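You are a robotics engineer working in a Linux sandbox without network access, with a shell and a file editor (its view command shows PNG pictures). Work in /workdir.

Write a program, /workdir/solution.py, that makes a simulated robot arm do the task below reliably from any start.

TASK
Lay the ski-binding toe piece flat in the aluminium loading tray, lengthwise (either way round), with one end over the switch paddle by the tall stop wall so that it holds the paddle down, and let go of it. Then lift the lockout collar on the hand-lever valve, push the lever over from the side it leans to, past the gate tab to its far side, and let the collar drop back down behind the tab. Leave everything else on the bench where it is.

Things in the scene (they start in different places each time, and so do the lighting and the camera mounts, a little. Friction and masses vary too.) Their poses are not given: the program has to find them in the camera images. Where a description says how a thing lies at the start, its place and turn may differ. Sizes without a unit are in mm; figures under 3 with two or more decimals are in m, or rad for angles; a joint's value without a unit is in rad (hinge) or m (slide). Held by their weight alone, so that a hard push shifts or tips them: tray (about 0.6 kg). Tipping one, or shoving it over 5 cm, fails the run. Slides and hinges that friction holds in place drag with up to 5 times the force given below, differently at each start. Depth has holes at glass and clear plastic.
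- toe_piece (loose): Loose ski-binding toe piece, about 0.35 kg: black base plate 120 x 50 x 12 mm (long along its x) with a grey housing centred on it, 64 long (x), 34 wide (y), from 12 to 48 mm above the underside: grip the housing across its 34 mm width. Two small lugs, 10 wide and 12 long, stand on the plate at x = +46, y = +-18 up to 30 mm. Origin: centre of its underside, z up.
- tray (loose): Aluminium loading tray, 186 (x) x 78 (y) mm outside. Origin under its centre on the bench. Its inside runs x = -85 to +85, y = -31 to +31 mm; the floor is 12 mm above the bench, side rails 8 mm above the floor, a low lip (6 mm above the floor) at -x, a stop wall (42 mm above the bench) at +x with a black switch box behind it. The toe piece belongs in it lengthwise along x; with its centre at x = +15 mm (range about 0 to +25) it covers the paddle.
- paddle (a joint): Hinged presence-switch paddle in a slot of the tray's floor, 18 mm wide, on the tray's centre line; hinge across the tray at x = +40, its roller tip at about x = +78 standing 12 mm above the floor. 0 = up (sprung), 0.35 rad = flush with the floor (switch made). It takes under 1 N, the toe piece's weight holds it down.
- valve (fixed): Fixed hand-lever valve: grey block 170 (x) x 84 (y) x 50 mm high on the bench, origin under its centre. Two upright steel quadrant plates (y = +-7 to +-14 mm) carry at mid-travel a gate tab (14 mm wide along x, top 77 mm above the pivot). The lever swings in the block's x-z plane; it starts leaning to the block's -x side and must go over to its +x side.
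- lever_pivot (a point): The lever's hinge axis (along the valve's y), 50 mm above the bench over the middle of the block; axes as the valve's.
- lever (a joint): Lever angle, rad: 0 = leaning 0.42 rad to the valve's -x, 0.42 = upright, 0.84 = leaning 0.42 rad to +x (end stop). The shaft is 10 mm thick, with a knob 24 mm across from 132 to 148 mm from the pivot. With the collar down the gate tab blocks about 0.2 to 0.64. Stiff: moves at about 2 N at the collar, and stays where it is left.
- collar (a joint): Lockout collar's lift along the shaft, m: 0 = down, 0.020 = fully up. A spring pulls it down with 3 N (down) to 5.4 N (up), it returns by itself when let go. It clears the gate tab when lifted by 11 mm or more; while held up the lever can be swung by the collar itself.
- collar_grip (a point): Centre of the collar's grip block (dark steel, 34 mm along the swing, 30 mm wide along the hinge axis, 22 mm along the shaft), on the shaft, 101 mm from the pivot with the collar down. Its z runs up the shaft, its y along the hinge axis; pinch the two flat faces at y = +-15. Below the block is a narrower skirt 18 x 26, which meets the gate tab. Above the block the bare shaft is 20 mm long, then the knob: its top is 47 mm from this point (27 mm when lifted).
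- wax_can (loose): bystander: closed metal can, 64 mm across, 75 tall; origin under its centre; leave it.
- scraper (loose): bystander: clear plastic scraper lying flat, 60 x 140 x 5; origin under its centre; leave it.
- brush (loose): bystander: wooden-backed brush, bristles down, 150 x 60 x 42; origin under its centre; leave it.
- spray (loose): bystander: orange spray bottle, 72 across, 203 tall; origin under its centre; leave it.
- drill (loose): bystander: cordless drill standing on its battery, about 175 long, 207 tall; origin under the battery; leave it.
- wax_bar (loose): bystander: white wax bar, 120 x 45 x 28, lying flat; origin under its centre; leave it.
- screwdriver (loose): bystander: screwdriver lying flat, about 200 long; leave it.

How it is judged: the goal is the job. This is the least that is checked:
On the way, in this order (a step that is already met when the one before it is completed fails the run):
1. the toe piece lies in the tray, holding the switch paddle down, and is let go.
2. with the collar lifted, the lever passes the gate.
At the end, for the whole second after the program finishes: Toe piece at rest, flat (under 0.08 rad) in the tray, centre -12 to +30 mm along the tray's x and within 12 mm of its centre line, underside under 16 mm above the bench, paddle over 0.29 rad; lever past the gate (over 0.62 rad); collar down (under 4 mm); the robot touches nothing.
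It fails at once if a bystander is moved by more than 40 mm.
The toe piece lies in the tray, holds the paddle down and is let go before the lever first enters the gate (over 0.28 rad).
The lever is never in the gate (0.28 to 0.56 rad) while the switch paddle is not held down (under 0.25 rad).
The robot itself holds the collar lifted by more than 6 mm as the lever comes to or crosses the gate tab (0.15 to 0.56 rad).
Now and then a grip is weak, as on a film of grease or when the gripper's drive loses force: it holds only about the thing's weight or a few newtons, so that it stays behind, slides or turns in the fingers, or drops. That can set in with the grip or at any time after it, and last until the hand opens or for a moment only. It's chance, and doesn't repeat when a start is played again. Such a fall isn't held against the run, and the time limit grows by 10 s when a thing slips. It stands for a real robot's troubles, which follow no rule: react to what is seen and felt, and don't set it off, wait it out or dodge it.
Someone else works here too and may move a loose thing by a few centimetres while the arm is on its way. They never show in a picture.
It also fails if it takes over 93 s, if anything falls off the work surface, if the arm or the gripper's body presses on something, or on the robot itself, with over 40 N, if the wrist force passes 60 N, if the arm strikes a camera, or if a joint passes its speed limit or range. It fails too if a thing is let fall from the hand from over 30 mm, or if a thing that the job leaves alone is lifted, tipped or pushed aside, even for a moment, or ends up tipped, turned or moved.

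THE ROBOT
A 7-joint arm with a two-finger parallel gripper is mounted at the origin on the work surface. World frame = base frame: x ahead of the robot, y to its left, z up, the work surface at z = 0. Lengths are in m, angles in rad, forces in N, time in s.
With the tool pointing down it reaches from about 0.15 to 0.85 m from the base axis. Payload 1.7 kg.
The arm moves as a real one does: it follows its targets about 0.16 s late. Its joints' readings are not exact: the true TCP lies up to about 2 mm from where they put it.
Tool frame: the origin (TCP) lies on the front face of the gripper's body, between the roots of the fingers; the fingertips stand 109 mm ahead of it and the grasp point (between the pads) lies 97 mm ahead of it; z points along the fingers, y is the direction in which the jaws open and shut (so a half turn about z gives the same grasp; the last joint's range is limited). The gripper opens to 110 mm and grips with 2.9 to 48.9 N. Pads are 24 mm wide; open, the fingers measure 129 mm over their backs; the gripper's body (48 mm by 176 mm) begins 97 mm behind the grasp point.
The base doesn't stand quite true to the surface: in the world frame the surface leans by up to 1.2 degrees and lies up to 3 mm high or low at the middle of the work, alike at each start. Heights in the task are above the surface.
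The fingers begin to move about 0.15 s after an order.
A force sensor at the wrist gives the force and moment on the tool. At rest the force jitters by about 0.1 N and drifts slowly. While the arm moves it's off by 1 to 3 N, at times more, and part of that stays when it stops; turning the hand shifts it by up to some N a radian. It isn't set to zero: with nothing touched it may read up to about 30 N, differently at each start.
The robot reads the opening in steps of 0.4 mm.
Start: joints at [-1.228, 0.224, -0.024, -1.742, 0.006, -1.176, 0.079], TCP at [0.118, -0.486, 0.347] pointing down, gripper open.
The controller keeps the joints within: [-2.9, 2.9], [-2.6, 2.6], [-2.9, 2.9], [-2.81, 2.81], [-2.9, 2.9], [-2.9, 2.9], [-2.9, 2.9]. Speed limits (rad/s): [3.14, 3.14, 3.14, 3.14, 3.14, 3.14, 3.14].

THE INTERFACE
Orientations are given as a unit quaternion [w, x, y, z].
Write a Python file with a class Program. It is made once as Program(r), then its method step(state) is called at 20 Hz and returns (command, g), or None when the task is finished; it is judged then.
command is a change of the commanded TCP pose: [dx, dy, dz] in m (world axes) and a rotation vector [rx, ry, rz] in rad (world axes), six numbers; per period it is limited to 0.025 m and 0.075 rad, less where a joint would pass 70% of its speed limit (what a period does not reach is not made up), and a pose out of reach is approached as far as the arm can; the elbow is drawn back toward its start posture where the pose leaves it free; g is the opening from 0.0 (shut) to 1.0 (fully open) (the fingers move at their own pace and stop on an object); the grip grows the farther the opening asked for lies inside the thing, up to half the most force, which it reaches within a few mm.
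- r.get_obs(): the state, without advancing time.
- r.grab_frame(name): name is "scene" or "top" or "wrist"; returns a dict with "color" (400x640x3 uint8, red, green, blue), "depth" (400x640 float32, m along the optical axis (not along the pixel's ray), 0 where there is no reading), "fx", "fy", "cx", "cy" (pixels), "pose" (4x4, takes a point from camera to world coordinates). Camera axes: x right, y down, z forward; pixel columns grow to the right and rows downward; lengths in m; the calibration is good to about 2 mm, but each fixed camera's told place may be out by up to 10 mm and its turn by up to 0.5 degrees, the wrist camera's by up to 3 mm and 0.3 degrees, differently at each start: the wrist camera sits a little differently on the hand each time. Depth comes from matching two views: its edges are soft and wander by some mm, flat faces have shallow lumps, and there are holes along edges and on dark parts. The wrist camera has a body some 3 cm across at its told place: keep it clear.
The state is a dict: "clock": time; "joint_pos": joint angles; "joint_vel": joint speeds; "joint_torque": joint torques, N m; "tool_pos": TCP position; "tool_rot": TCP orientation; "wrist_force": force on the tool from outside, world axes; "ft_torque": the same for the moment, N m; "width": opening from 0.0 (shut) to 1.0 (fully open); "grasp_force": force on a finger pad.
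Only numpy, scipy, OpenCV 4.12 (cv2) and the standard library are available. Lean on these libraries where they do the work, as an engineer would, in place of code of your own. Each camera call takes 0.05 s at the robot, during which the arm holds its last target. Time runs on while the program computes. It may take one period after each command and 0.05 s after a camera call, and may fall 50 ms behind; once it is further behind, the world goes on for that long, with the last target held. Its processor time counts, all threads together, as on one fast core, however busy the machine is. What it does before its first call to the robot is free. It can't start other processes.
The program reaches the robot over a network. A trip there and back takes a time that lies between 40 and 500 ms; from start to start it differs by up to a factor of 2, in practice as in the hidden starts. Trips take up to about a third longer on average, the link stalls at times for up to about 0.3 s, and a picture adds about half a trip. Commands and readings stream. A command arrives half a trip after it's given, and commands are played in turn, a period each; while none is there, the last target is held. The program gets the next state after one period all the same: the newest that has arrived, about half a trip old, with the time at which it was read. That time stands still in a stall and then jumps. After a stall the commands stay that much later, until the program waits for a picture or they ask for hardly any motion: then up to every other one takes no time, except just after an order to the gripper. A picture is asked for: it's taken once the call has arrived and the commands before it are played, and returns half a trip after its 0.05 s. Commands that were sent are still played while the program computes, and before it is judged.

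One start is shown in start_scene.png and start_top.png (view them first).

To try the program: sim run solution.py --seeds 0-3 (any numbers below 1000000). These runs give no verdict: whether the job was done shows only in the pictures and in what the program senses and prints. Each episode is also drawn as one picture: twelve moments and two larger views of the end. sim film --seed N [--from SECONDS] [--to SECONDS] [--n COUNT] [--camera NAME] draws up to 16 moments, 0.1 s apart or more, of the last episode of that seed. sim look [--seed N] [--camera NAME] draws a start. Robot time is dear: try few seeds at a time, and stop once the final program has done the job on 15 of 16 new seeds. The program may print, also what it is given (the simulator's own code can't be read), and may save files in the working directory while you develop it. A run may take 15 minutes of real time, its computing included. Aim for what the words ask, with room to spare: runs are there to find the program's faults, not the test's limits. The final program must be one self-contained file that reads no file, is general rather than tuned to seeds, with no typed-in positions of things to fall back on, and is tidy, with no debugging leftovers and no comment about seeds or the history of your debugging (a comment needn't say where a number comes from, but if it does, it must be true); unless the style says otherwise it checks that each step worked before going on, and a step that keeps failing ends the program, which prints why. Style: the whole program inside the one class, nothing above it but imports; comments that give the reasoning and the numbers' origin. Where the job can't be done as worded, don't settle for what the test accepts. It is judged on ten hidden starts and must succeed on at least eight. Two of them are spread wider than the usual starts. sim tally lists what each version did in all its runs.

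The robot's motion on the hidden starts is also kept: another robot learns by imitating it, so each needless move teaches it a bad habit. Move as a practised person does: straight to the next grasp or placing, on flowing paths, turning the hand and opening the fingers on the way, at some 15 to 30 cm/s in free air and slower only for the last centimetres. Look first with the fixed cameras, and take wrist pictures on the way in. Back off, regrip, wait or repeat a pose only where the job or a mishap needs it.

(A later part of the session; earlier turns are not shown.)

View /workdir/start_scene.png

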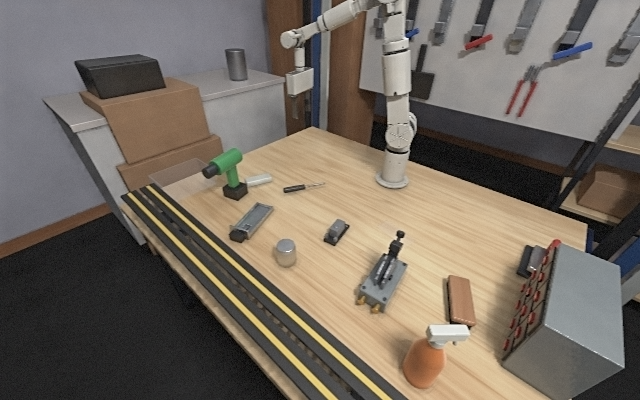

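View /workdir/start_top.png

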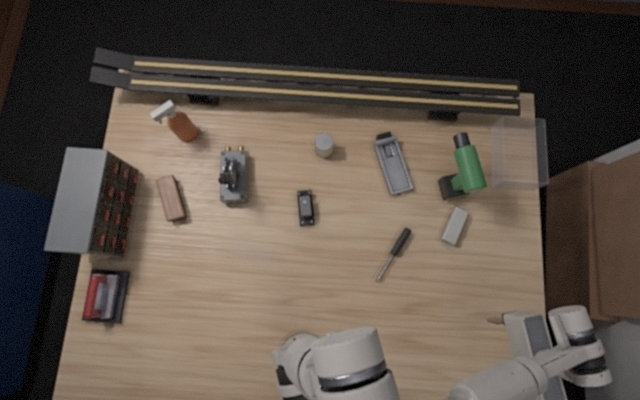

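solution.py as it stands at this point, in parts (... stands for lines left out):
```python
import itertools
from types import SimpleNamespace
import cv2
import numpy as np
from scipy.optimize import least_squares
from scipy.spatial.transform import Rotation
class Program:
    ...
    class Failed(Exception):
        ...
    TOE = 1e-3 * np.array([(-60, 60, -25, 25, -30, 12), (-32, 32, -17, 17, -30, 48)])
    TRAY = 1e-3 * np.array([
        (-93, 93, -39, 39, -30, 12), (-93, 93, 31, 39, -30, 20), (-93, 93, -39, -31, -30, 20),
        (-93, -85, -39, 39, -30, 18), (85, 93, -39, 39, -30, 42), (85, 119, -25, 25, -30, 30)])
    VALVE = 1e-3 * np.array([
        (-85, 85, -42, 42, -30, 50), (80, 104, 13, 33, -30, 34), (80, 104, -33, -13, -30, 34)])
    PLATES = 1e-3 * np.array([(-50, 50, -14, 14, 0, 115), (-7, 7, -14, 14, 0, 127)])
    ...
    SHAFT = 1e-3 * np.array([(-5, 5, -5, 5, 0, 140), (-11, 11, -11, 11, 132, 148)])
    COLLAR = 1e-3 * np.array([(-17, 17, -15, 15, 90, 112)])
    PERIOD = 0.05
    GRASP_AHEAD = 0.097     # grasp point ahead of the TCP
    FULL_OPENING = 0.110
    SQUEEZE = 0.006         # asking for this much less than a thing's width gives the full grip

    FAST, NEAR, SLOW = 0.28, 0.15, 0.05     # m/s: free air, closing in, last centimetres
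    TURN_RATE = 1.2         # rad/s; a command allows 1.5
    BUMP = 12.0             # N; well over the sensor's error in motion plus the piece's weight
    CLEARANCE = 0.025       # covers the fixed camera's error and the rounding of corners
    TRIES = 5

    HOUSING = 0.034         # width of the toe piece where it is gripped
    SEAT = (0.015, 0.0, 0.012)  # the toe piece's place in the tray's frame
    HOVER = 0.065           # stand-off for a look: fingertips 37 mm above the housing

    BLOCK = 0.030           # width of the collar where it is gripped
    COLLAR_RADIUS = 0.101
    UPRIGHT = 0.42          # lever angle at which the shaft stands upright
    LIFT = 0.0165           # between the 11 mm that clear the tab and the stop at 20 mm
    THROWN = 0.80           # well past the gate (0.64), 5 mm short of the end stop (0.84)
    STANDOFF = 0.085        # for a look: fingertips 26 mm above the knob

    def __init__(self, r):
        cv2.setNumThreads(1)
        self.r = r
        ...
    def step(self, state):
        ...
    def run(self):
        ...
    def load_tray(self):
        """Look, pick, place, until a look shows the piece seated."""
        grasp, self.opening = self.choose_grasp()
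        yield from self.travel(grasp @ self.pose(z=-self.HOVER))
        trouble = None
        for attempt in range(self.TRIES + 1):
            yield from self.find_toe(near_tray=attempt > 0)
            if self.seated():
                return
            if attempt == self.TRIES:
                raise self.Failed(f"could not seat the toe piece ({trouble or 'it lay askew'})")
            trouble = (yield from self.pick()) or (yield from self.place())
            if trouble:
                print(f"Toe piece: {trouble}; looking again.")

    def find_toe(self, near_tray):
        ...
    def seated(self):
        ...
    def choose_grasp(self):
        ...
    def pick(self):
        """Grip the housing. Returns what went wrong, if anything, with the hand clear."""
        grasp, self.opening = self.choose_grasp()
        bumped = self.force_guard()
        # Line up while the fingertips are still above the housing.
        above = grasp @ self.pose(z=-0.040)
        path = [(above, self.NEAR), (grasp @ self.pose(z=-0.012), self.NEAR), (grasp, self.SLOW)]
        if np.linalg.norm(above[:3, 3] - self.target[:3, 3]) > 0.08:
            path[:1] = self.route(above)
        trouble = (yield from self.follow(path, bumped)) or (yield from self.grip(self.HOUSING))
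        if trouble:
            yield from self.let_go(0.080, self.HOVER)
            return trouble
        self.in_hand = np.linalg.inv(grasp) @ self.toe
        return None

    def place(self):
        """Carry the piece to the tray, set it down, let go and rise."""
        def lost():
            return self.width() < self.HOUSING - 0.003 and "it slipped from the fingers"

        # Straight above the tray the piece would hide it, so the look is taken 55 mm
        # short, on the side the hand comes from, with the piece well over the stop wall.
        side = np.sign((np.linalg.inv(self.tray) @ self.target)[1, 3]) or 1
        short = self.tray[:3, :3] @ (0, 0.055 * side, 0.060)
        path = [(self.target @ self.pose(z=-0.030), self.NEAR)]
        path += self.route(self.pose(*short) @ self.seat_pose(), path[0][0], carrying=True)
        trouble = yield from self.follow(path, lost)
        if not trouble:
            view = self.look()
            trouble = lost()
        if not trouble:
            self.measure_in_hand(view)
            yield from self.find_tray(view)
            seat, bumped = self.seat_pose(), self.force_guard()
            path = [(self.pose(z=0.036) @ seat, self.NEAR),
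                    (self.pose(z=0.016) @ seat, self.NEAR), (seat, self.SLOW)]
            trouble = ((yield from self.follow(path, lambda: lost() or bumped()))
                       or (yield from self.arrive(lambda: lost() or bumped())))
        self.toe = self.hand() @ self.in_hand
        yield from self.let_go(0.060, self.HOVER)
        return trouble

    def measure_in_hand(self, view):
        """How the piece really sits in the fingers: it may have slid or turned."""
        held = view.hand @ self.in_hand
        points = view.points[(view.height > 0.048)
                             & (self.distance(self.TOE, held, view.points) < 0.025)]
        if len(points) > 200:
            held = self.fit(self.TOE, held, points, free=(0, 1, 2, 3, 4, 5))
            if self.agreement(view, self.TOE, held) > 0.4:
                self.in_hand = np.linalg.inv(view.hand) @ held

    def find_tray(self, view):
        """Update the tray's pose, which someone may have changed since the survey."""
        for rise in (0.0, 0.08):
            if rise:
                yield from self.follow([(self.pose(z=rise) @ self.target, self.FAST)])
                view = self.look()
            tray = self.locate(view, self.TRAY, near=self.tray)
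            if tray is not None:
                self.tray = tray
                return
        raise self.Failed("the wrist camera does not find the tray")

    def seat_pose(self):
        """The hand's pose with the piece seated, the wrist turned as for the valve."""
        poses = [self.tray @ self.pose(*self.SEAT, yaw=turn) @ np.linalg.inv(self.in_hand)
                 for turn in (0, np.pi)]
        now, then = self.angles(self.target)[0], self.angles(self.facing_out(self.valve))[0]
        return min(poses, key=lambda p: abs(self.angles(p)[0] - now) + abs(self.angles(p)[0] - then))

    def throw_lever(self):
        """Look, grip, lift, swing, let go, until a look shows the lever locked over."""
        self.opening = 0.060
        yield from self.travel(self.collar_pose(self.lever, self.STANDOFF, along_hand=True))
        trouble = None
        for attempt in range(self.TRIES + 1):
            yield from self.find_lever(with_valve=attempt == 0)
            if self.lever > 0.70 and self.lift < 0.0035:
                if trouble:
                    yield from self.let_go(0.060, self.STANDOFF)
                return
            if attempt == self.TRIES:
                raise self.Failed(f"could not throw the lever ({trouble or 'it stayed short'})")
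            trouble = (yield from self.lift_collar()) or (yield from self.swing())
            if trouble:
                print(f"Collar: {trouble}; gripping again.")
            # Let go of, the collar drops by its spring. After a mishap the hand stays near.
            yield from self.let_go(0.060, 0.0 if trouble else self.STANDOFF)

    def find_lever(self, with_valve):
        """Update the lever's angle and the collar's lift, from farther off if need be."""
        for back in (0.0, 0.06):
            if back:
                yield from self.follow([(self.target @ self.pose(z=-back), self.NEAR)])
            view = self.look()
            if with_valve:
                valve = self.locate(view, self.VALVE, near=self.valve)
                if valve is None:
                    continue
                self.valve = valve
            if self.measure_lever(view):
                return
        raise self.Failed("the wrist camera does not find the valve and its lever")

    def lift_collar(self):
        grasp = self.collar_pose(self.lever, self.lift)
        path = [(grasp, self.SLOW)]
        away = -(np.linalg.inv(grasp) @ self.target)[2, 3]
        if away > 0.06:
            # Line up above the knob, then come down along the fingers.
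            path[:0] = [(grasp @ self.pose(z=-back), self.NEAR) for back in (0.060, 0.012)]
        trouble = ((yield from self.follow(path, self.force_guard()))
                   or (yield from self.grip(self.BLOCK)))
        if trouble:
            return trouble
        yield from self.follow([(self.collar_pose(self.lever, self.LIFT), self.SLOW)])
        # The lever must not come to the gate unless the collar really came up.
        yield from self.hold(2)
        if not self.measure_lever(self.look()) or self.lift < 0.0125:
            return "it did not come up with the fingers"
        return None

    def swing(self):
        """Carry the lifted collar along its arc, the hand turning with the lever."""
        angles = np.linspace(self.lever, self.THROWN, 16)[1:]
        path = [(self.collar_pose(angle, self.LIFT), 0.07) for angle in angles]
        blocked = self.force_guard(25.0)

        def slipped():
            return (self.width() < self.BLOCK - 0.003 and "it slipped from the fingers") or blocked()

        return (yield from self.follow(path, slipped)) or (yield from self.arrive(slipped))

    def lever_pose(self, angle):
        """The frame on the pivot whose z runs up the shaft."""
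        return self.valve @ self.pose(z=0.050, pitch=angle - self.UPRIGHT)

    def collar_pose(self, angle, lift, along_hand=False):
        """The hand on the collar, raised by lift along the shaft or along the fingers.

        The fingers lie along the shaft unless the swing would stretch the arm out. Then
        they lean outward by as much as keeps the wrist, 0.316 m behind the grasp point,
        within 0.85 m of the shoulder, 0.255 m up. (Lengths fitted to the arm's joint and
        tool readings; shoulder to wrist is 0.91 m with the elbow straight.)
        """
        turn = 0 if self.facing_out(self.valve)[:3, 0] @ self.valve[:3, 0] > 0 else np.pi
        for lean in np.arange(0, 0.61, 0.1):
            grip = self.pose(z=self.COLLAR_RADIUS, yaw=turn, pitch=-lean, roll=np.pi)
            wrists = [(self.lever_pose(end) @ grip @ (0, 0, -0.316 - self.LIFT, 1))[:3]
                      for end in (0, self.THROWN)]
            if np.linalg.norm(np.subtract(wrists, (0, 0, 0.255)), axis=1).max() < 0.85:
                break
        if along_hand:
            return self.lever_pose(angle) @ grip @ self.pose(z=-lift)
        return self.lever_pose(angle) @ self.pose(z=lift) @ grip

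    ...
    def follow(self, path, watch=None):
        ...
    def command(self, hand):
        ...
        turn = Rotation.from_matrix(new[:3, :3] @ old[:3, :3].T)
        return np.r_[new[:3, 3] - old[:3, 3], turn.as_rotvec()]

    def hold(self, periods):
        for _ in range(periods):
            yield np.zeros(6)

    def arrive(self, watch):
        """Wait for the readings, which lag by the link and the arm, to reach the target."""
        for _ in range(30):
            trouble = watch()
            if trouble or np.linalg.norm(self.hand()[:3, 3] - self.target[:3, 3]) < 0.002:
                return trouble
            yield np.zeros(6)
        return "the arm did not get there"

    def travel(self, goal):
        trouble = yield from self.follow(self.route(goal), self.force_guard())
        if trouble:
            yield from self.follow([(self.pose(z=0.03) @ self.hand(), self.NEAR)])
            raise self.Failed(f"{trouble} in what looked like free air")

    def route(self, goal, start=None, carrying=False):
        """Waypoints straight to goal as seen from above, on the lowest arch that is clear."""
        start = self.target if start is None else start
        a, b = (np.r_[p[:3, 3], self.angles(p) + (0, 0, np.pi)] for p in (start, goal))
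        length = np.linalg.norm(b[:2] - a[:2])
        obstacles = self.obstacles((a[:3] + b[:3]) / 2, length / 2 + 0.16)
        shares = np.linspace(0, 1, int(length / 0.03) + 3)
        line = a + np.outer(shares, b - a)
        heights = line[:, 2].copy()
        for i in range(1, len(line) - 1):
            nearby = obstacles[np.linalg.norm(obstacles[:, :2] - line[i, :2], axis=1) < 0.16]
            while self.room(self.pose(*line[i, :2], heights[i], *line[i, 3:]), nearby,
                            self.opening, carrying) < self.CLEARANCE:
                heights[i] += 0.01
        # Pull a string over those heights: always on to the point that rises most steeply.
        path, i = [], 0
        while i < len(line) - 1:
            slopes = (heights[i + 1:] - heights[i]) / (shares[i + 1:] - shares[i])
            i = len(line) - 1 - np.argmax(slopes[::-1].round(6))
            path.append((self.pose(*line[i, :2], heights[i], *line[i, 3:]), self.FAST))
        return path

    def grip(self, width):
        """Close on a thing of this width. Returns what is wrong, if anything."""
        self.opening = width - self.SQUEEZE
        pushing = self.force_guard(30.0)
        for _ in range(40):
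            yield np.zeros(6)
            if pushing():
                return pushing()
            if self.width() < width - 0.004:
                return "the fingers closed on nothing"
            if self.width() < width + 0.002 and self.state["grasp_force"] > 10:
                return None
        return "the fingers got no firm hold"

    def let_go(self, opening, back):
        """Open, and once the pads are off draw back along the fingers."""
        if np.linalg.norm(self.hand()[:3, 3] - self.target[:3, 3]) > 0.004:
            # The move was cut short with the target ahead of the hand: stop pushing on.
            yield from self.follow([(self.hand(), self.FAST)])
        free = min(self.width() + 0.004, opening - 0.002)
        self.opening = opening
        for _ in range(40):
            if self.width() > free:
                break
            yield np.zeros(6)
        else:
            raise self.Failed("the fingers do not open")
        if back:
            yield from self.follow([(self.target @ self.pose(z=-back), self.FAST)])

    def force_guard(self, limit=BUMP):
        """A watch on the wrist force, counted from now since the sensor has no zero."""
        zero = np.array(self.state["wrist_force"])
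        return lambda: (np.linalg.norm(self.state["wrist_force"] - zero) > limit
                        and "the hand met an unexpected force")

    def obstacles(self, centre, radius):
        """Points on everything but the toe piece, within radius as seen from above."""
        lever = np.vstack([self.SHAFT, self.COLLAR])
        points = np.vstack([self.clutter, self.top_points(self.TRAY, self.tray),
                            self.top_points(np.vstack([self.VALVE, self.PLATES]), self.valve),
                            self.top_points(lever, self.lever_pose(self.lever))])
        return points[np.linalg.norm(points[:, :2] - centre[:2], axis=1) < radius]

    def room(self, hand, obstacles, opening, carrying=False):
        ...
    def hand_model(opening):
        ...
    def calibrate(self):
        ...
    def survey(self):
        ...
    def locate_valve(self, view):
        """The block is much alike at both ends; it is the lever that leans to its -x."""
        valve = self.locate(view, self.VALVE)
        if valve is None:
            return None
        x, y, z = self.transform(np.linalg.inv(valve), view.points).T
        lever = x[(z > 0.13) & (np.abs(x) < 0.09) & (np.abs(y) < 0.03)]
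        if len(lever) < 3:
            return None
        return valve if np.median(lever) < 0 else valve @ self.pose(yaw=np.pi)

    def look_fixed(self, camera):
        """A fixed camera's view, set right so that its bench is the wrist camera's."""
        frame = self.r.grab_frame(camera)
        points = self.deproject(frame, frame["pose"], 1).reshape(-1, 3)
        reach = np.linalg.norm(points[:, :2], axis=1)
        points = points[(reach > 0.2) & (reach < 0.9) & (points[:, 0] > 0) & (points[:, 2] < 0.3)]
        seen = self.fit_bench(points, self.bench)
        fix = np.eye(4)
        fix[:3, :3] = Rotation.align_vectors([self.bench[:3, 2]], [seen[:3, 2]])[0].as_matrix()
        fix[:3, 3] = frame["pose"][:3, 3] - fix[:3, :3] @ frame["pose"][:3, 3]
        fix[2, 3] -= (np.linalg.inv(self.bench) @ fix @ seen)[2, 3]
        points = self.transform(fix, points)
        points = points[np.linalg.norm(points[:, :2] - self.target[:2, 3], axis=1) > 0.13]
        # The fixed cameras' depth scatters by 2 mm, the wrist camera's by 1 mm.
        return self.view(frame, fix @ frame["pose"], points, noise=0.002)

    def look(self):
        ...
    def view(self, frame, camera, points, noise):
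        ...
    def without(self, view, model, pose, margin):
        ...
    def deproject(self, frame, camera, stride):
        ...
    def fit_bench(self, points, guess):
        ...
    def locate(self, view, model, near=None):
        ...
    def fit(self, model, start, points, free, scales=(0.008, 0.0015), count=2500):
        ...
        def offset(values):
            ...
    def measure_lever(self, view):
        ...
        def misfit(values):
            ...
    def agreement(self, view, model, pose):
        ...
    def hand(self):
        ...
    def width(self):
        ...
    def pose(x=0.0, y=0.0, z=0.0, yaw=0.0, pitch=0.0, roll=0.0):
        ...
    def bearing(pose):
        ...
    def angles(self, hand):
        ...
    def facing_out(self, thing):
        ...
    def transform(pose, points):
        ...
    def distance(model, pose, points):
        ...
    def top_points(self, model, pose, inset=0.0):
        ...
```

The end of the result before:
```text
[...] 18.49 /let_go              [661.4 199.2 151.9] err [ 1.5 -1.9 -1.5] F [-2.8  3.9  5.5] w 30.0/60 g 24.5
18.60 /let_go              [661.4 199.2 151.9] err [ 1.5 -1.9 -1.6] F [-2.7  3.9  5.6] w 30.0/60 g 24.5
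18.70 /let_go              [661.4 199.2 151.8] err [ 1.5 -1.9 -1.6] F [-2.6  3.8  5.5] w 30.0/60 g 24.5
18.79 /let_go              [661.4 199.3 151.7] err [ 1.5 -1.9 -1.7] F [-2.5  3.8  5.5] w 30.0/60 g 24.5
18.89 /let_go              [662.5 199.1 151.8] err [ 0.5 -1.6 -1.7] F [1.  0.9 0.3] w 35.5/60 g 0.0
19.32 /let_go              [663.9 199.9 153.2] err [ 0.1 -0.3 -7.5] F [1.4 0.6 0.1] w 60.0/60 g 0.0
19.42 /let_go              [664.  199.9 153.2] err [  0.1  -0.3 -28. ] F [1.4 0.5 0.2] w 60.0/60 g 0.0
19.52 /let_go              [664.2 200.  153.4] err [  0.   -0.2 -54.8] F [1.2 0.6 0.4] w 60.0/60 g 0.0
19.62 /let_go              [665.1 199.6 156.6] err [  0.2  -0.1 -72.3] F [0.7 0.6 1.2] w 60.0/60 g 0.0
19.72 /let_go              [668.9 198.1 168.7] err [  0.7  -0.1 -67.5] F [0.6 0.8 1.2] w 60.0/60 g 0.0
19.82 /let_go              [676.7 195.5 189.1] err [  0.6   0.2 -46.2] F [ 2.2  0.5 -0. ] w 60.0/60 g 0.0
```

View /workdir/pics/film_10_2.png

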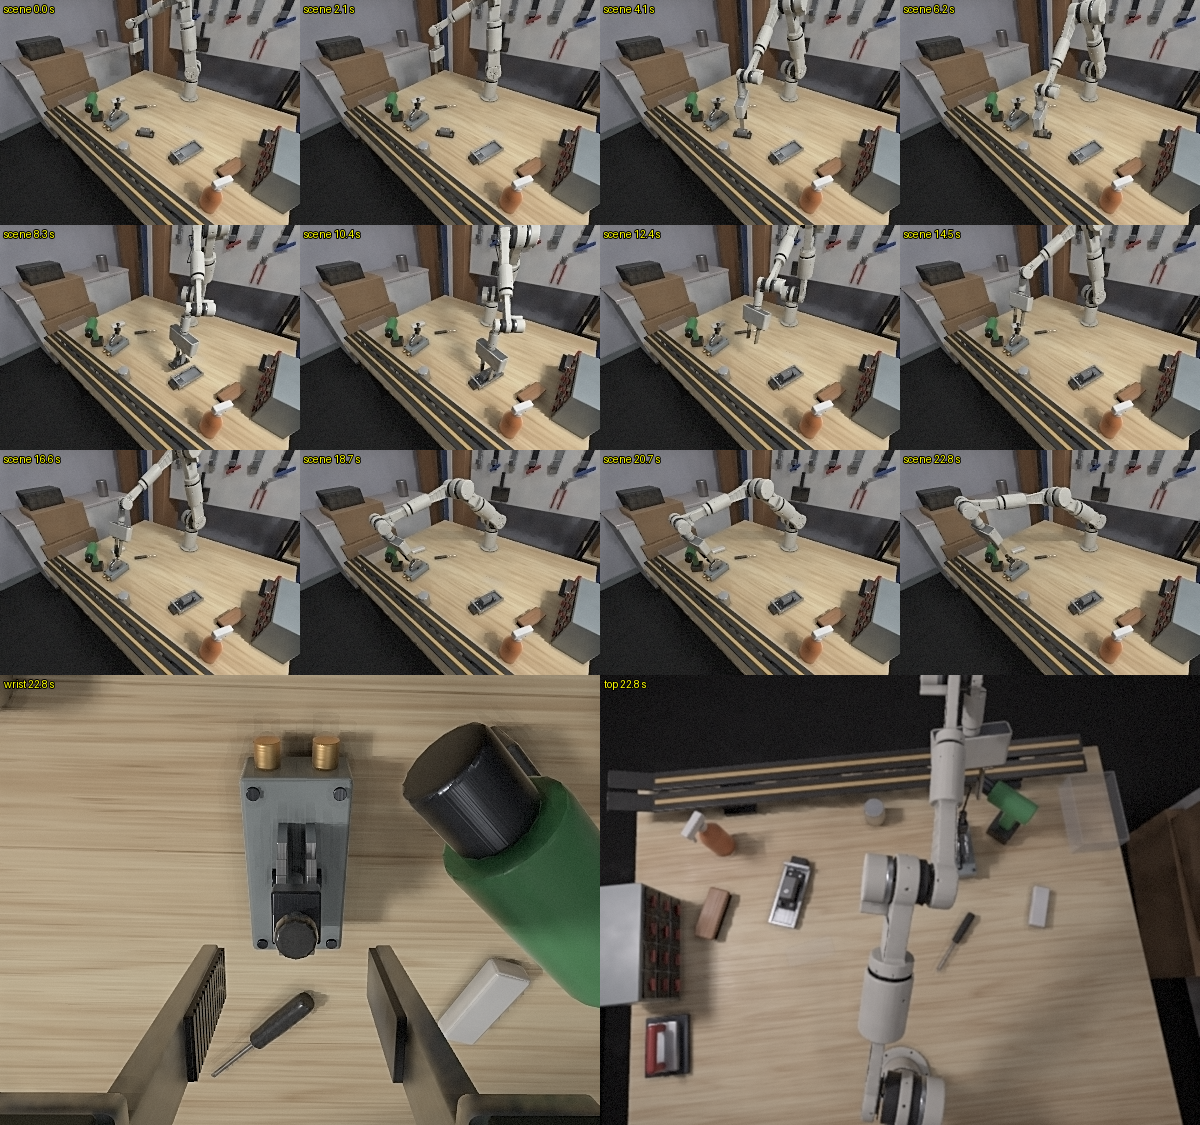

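```bash
cd /workdir; python3 - <<'E'
s=open('solution.py').read()
def rep(a,b):
    global s
    assert s.count(a)==1,a
    s=s.replace(a,b)
def between(a,b,new):
    global s
    i=s.index(a);j=s.index(b,i);s=s[:i]+new+s[j:]
rep("LIFT = 0.0165           # between the 11 mm that clear the tab and the stop at 20 mm",
    "LIFT = 0.0175           # the arm gives about 1.5 mm; 11 mm clear the tab, the stop is at 20\n    COLLAR_OPENING = 0.050  # 10 mm to spare on each side, and no wider than the valve's block")
rep("    BUMP = 12.0             # N; well over the sensor's error in motion plus the piece's weight\n",
    "    TOUCH = 12.0            # N; well over the sensor's error in motion plus the piece's weight\n    BUMP = 25.0             # N; also over what long turns of the hand or a stiff lever add\n")
rep("limit=BUMP","limit")
between("        bumped = self.force_guard()\n        # Line up","    def measure_in_hand",'''        # Line up while the fingertips are still above the housing.
        above = grasp @ self.pose(z=-0.040)
        path = [(above, self.NEAR), (grasp @ self.pose(z=-0.012), self.NEAR), (grasp, self.SLOW)]
        if (np.linalg.norm(above[:3, 3] - self.target[:3, 3]) > 0.08
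                or np.linalg.norm(self.angles(above) - self.angles(self.target)) > 0.4):
            path[:1] = self.route(above)
        trouble = ((yield from self.follow(path, self.force_guard(self.TOUCH)))
                   or (yield from self.grip(self.HOUSING)))
        if trouble:
            yield from self.let_go(self.opening_for_piece(), -self.HOVER * grasp[:3, 2])
            return trouble
        self.in_hand = np.linalg.inv(grasp) @ self.toe
        return None

    def place(self):
        """Carry the piece to the tray, set it down, let go and rise to look.

        If it meets something on the way it is lifted and lined up afresh, never let go
        of there. If it is lost, the hand goes to look where that happened.
        """
        for _ in range(self.TRIES):
            trouble = yield from self.carry()
            if self.lost(self.HOUSING):
                self.toe = self.hand() @ self.in_hand
                self.opening = 0.080
                # From 0.15 m up the wrist camera sees wherever it can have bounced to.
                up = self.pose(z=max(0.12 - self.target[2, 3], 0)) @ self.target
                over = self.pose(*self.toe[:2, 3], 0.15, yaw=self.angles(up)[0], roll=np.pi)
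                yield from self.follow([(up, self.FAST)] + self.route(over, up))
                return self.lost(self.HOUSING) or trouble
            if not trouble:
                self.toe = self.target @ self.in_hand
                yield from self.let_go(self.COLLAR_OPENING, -self.HOVER * self.target[:3, 2])
                return None
            print(f"Toe piece: {trouble}; lining it up again.")
        raise self.Failed(f"could not lower the toe piece into the tray ({trouble})")

    def carry(self):
        # Straight above the tray the piece would hide it, so the look is taken 55 mm
        # short, on the side the hand comes from, with the piece well over the stop wall.
        side = np.sign((np.linalg.inv(self.tray) @ self.target)[1, 3]) or 1
        short = self.tray[:3, :3] @ (0, 0.055 * side, 0.060)
        up = self.hand() @ self.pose(z=-0.030)
        path = [(up, self.NEAR)] + self.route(self.pose(*short) @ self.seat_pose(), up, carrying=True)
        trouble = yield from self.follow(path, lambda: self.lost(self.HOUSING))
        if trouble:
            return trouble
        view = self.look()
        if self.lost(self.HOUSING):
            return self.lost(self.HOUSING)
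        self.measure_in_hand(view)
        yield from self.find_tray(view)
        seat, touched = self.seat_pose(), self.force_guard(self.TOUCH)

        def watch():
            return self.lost(self.HOUSING) or touched()

        # Lined up at 32 mm, just above the stop wall; slow before the rails (8 mm).
        path = [(self.pose(z=0.032) @ seat, self.NEAR),
                (self.pose(z=0.016) @ seat, self.NEAR), (seat, self.SLOW)]
        return (yield from self.follow(path, watch)) or (yield from self.arrive(0.004, watch))

''')
rep('''        grasp, self.opening = self.choose_grasp()
        # Line up''','''        grasp, opening = self.choose_grasp()
        self.opening = opening
        # Line up''')
rep("self.opening_for_piece()","opening")
rep("return self.lost(self.HOUSING) or trouble","return \"it slipped from the fingers\"")
between("    def throw_lever","    def find_lever",'''    def throw_lever(self):
        """Look, grip, lift, swing, let go, until a look shows the lever locked over."""
        yield from self.travel(self.collar_pose(self.lever, 0) @ self.pose(z=-self.STANDOFF))
        rise, trouble = (0, 0, 0.070), None     # takes the fingertips above the knob
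        for attempt in range(self.TRIES + 1):
            yield from self.find_lever(with_valve=attempt == 0)
            if self.lever > 0.70 and self.lift < 0.0035:
                if trouble:
                    yield from self.follow([(self.pose(*rise) @ self.target, self.FAST)])
                return
            if attempt == self.TRIES:
                raise self.Failed(f"could not throw the lever ({trouble or 'it stayed short'})")
            trouble = (yield from self.lift_collar()) or (yield from self.swing())
            if trouble:
                print(f"Collar: {trouble}; looking again.")
            # Let go of, the collar drops by its spring. After a mishap the hand stays near.
            yield from self.let_go(self.COLLAR_OPENING, None if trouble else rise)

''')
between("    def lift_collar","    def lever_pose",'''    def lift_collar(self):
        """Pinch the collar and draw it up the shaft. Returns what went wrong, if anything."""
        # It is either down or, after a slip, resting on the tab.
        grasp = self.collar_pose(self.lever, self.lift if self.lift > 0.005 else 0)
        path = [(grasp, self.SLOW)]
        if (np.linalg.inv(grasp) @ self.target)[2, 3] < -0.06:
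            # Line up above the knob, then come down along the fingers.
            path[:0] = [(grasp @ self.pose(z=-back), self.NEAR) for back in (0.060, 0.012)]
        trouble = ((yield from self.follow(path, self.force_guard(self.TOUCH)))
                   or (yield from self.grip(self.BLOCK)))
        if trouble:
            return trouble
        yield from self.follow([(self.collar_pose(self.lever, self.LIFT), self.SLOW)])
        yield from self.hold(2)     # for the arm to catch up before the picture
        return None

    def swing(self):
        """Carry the collar along its arc, the hand turning with the lever.

        The lever must not come to the gate with the collar down, so it is moved only
        after a picture has shown the collar up. From then on a sudden fall in the
        spring's pull (some 5 N) gives a slip away, and brings another picture.
        """
        start = self.lever
        for _ in range(self.TRIES):
            if not self.measure_lever(self.look()) or self.lift < 0.0125:
                return "it is not up in the fingers"
            blocked, pulls = self.force_guard(self.BUMP), []

            def watch():
                pulls.append(self.state["wrist_force"] @ self.hand()[:3, 2])
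                eased = len(pulls) > 2 and np.median(pulls[-12:-2]) - max(pulls[-2:]) > 1.8
                return self.lost(self.BLOCK) or blocked() or (eased and "its pull eased")

            path = [(self.collar_pose(angle, self.LIFT), 0.07)
                    for angle in np.linspace(start, self.THROWN, 16)[1:]]
            trouble = (yield from self.follow(path, watch)) or (yield from self.arrive(0.007, watch))
            if not trouble or self.lost(self.BLOCK) or blocked():
                break
            x, _, z = (np.linalg.inv(self.lever_pose(self.UPRIGHT)) @ self.target)[:3, 3]
            start = self.UPRIGHT + np.arctan2(x, z)
        return trouble

''')
rep('''    def collar_pose(self, angle, lift, along_hand=False):
        """The hand on the collar, raised by lift along the shaft or along the fingers.''','''    def collar_pose(self, angle, lift):
        """The hand's pose on the collar.''')
rep('''        if along_hand:
            return self.lever_pose(angle) @ grip @ self.pose(z=-lift)
''','')
rep("def arrive(self, watch):","def arrive(self, tolerance, watch):")
rep("self.target[:3, 3]) < 0.002:","self.target[:3, 3]) < tolerance:")
rep("self.follow(self.route(goal), self.force_guard())","self.follow(self.route(goal), self.force_guard(self.BUMP))")
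rep('''        shares = np.linspace(0, 1, int(length / 0.03) + 3)
''','''        # Checked more densely toward the ends, where things are close.
        count = int(max(length / 0.025, abs(b[3] - a[3]) / 0.2)) + 4
        shares = (1 - np.cos(np.linspace(0, np.pi, count))) / 2
''')
between("    def grip(self","    def force_guard",'''    def grip(self, width):
        """Close on a thing of this width. Returns what is wrong, if anything."""
        self.opening = width - self.SQUEEZE
        pushing, closed = self.force_guard(self.BUMP), 0
        for _ in range(40):
            yield np.zeros(6)
            if pushing():
                return pushing()
            if self.lost(width):
                return "the fingers closed on nothing"
            if self.width() < width + 0.002:
                # The full grip, 24 N, builds up within a period or two.
                if self.state["grasp_force"] > 15:
                    return None
                closed += 1
                if closed > 8:
                    break
        return "the fingers got no firm hold"

    def lost(self, width):
        """With nothing between them the fingers close on to the opening asked for."""
        return self.width() < width - self.SQUEEZE / 2 and "it slipped from the fingers"

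    def let_go(self, opening, retreat):
        """Open, and once the pads are off move by retreat, if given."""
        free = min(self.width() + 0.004, opening - 0.002)
        self.opening = opening
        if np.linalg.norm(self.hand()[:3, 3] - self.target[:3, 3]) > 0.008:
            # The move was cut short with the target ahead of the hand: stop pushing on.
            yield from self.follow([(self.hand(), self.FAST)])
        for _ in range(40):
            if self.width() > free:
                break
            yield np.zeros(6)
        else:
            raise self.Failed("the fingers do not open")
        if retreat is not None:
            yield from self.follow([(self.pose(*retreat) @ self.target, self.FAST)])

''')
between("        lever = x[(z > 0.13)","    def look_fixed",'''        on = (z > 0.13) & (np.abs(x) < 0.09) & (np.abs(y) < 0.03)
        if on.sum() < 3:
            return None
        lean = np.median(np.arctan2(x[on], z[on] - 0.050))
        self.lever = np.clip(self.UPRIGHT - abs(lean), 0, 0.2)
        return valve if lean < 0 else valve @ self.pose(yaw=np.pi)

''')
rep('''        yield from self.travel(self.collar_pose(self.lever, 0)''','''        self.opening = self.COLLAR_OPENING
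        yield from self.travel(self.collar_pose(self.lever, 0)''')
open('solution.py','w').write(s)
E
cat solution.py devtail.py > dev.py; sim run dev.py --seeds 3-8
```

```text
seed 3: ran (19.57 s, 0.49 s of it while the program computed)
  peaks (forces smoothed over 0.04 s; joint_speed as a share of its limit): {'wrist_N': 9.27, 'joint_speed': 0.31}; upsets: ['toe_piece was moved 25 mm at 2.9 s']
  printed:
     0.00 survey toe [590.9, 19.6, -5.5, 115.0, -0.2, 1.0] tray [449.6, 240.9, -9.9, -17.0, -0.2, 1.0] valve [584.1, -315.4, 0.4, -22.2, -0.2, 1.0] cal [ 0.4 -1.   1. ]
     4.04 toe [573.9, 50.0, -4.5, 111.8, -0.6, 0.7] 0.72
     7.34 in hand [0.0, 0.0, 32.0, 180.0, 0.0, 0.0] [-0.2, -0.1, 32.3, 178.8, 0.2, -0.1]
     7.34 tray [445.9, 247.7, -7.6, -17.5, -0.4, 0.6] 0.84
     9.95 tray [446.1, 247.2, -7.8, -17.7, -0.4, 0.6] 0.58
     9.95 toe [459.9, 242.7, 4.6, 162.1, -0.3, 0.7] 0.72
     9.95 SEATED True [14.7, -0.2, 12.3, 179.9, 0.0, 0.1]
    12.68 valve [583.8, -312.1, 1.1, -21.6, -0.2, 1.0] 0.81
    12.68 lever True 0.151 0.4
    15.32 lever True 0.151 16.9
    18.18 lever True 0.763 -1.4
    Done: toe piece seated, lever over, collar down.
    log 8cfb1fbe
seed 4: ran (19.27 s, 0.45 s of it while the program computed)
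  peaks (forces smoothed over 0.04 s; joint_speed as a share of its limit): {'wrist_N': 10.29, 'joint_speed': 0.32}
  printed:
     0.00 survey toe [567.3, -61.4, -4.7, 4.9, -0.1, 1.0] tray [603.2, 229.8, -9.7, -19.9, -0.1, 1.0] valve [607.3, -199.2, -2.1, 1.9, -0.1, 1.0] cal [-0.1 -0.9 -2.3]
     3.82 toe [570.1, -56.5, -3.1, 10.3, -0.3, 0.7] 0.75
     7.40 in hand [0.0, 0.0, 32.0, 0.0, -0.0, 0.0] [-0.1, -0.1, 32.5, -0.0, 0.3, 0.1]
     7.40 tray [604.2, 236.2, -7.4, -18.9, -0.3, 0.8] 0.86
    10.02 tray [604.4, 235.6, -7.6, -18.7, -0.4, 0.8] 0.57
    10.02 toe [619.3, 230.7, 4.8, 161.4, -0.4, 0.6] 0.78
    10.02 SEATED True [15.8, 0.1, 12.2, -180.0, 0.0, -0.2]
    12.33 valve [611.0, -194.4, -0.9, 2.4, -0.3, 1.1] 0.74
    12.33 lever True 0.124 0.3
    14.99 lever True 0.122 15.6
    17.89 lever True 0.772 -1.1
    Done: toe piece seated, lever over, collar down.
    log 88913efd
seed 5: ran (21.77 s, 0.55 s of it while the program computed)
  peaks (forces smoothed over 0.04 s; joint_speed as a share of its limit): {'wrist_N': 8.29, 'joint_speed': 0.26}
  printed:
     0.00 survey toe [461.3, 106.3, -9.1, 18.2, -0.1, 1.1] tray [428.2, -275.3, -1.6, -9.5, -0.1, 1.1] valve [537.6, 299.9, -12.9, -11.8, -0.1, 1.1] cal [-1.6 -1.5 -0.8]
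     4.29 toe [465.0, 114.0, -5.6, 20.4, -0.1, 0.8] 0.77
     8.08 in hand [0.0, 0.0, 32.0, 0.0, -0.0, 0.0] [-0.2, -0.1, 32.7, 0.0, 0.1, -0.0]
     8.08 tray [433.0, -267.8, -0.0, -9.6, -0.3, 1.1] 0.86
    10.86 tray [432.0, -266.9, -0.3, -9.5, -0.3, 1.1] 0.58
    10.86 toe [448.2, -270.8, 12.0, 170.2, -0.1, 1.0] 0.75
    10.86 SEATED True [16.7, -1.3, 12.1, 179.7, 0.2, -0.1]
    13.78 valve [539.5, 307.8, -7.9, -10.0, -0.4, 0.8] 0.7
    13.78 lever True 0.115 0.2
    16.57 lever True 0.114 17.0
    18.57 lever True 0.788 16.0
    20.36 lever True 0.788 -2.1
    Done: toe piece seated, lever over, collar down.
    log 7224add0
seed 6: ran (19.61 s, 0.46 s of it while the program computed)
  peaks (forces smoothed over 0.04 s; joint_speed as a share of its limit): {'wrist_N': 8.59, 'joint_speed': 0.36}
  printed:
     0.00 survey toe [454.8, -148.6, -2.0, 57.4, -0.2, 1.0] tray [549.5, 307.3, -9.8, -7.4, -0.2, 1.0] valve [610.9, -200.3, -0.6, -19.2, -0.2, 1.0] cal [ 0.4 -1.8  2.6]
     3.23 toe [462.1, -146.2, -1.3, 58.9, -0.5, 1.0] 0.73
     7.42 in hand [-0.0, 0.0, 32.0, 180.0, 0.0, 0.0] [-0.4, -0.4, 32.8, -179.2, 0.2, 0.1]
     7.42 tray [554.5, 307.2, -7.8, -5.0, -0.3, 0.6] 0.87
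    10.03 tray [554.8, 307.0, -8.0, -5.3, -0.3, 0.7] 0.55
    10.03 toe [570.1, 305.5, 4.0, 176.1, -0.4, 0.8] 0.74
    10.03 SEATED True [15.5, -0.3, 12.0, -178.6, -0.1, 0.1]
    12.58 valve [619.2, -197.8, 0.7, -17.8, -0.3, 1.0] 0.74
    12.58 lever True 0.134 -0.3
    15.22 lever True 0.131 15.0
    18.23 lever True 0.772 -2.3
    Done: toe piece seated, lever over, collar down.
    log 78631bc7
seed 7: ran (28.7 s, 0.47 s of it while the program computed)
  peaks (forces smoothed over 0.04 s; joint_speed as a share of its limit): {'wrist_N': 7.5, 'joint_speed': 0.48}
  printed:
     0.00 survey toe [502.9, 67.4, -6.2, 50.2, 0.0, 1.0] tray [538.4, -309.7, 0.3, -12.7, 0.0, 1.0] valve [510.8, 375.9, -11.4, 31.3, 0.0, 1.0] cal [ 0.2 -0.   1.5]
     4.04 toe [520.1, 78.1, -4.4, 52.2, -0.5, 0.7] 0.71
     8.21 in hand [0.0, 0.0, 32.0, 180.0, 0.0, 0.0] [-0.5, -0.1, 33.1, 179.6, 0.2, -0.2]
     8.21 tray [549.7, -307.1, 1.2, -12.0, -0.2, 1.0] 0.9
    10.78 tray [548.8, -307.4, 1.0, -12.1, -0.1, 1.1] 0.57
    10.78 toe [563.9, -310.4, 13.0, 168.0, -0.1, 1.1] 0.78
    10.78 SEATED True [15.5, -0.0, 11.9, -179.9, -0.0, 0.1]
    14.17 valve [526.4, 380.3, -7.9, 29.9, -0.3, 1.0] 0.69
    14.17 lever True 0.101 0.1
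    16.97 lever True 0.106 16.4
    19.94 lever True 0.832 18.2
    Collar: the fingers closed on nothing; looking again.
    22.30 lever True 0.774 18.0
    Collar: the fingers closed on nothing; looking again.
    24.03 lever True 0.778 17.5
    Collar: the fingers closed on nothing; looking again.
    25.70 lever True 0.78 17.6
    Collar: the fingers closed on nothing; looking again.
    27.32 lever True 0.782 17.7
    Stopped: could not throw the lever (the fingers closed on nothing).
    log f780befd
seed 8: ran (21.38 s, 0.37 s of it while the program computed)
  peaks (forces smoothed over 0.04 s; joint_speed as a share of its limit): {'wrist_N': 12.1, 'joint_speed': 0.34}; upsets: ['toe_piece was moved 16 mm at 3.3 s']
  printed:
     0.00 survey toe [456.6, -37.8, -5.6, 67.4, 0.1, 1.1] tray [549.8, 159.5, -9.5, 12.4, 0.1, 1.1] valve [579.5, -203.6, -2.5, -11.5, 0.1, 1.1] cal [0.8 0.3 1.2]
     4.00 toe [474.5, -14.4, -3.0, 68.9, -0.3, 0.9] 0.67
     8.61 in hand [0.0, 0.0, 32.0, 180.0, -0.0, 0.0] [-0.6, 0.2, 33.0, 179.8, 0.2, -0.2]
     8.61 tray [559.0, 170.5, -5.9, 13.6, -0.4, 1.0] 0.88
    11.57 tray [559.3, 170.4, -5.7, 13.7, -0.4, 1.0] 0.58
    11.57 toe [573.9, 173.8, 6.3, 13.3, -0.4, 0.9] 0.73
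    11.57 SEATED True [15.1, -0.4, 12.0, -0.3, -0.0, -0.1]
    13.73 valve [587.5, -192.1, 1.0, -12.5, -0.3, 1.2] 0.75
    13.73 lever True 0.11 -0.5
    16.64 lever True 0.108 14.9
    19.95 lever True 0.77 -2.2
    Done: toe piece seated, lever over, collar down.
    log 347d827e
seed 3 drawn, picture: /workdir/pics/film_16_3.png
seed 4 drawn, picture: /workdir/pics/film_16_4.png
seed 5 drawn, picture: /workdir/pics/film_16_5.png
seed 6 drawn, picture: /workdir/pics/film_16_6.png
seed 7 drawn, picture: /workdir/pics/film_16_7.png
seed 8 drawn, picture: /workdir/pics/film_16_8.png
6 run
```

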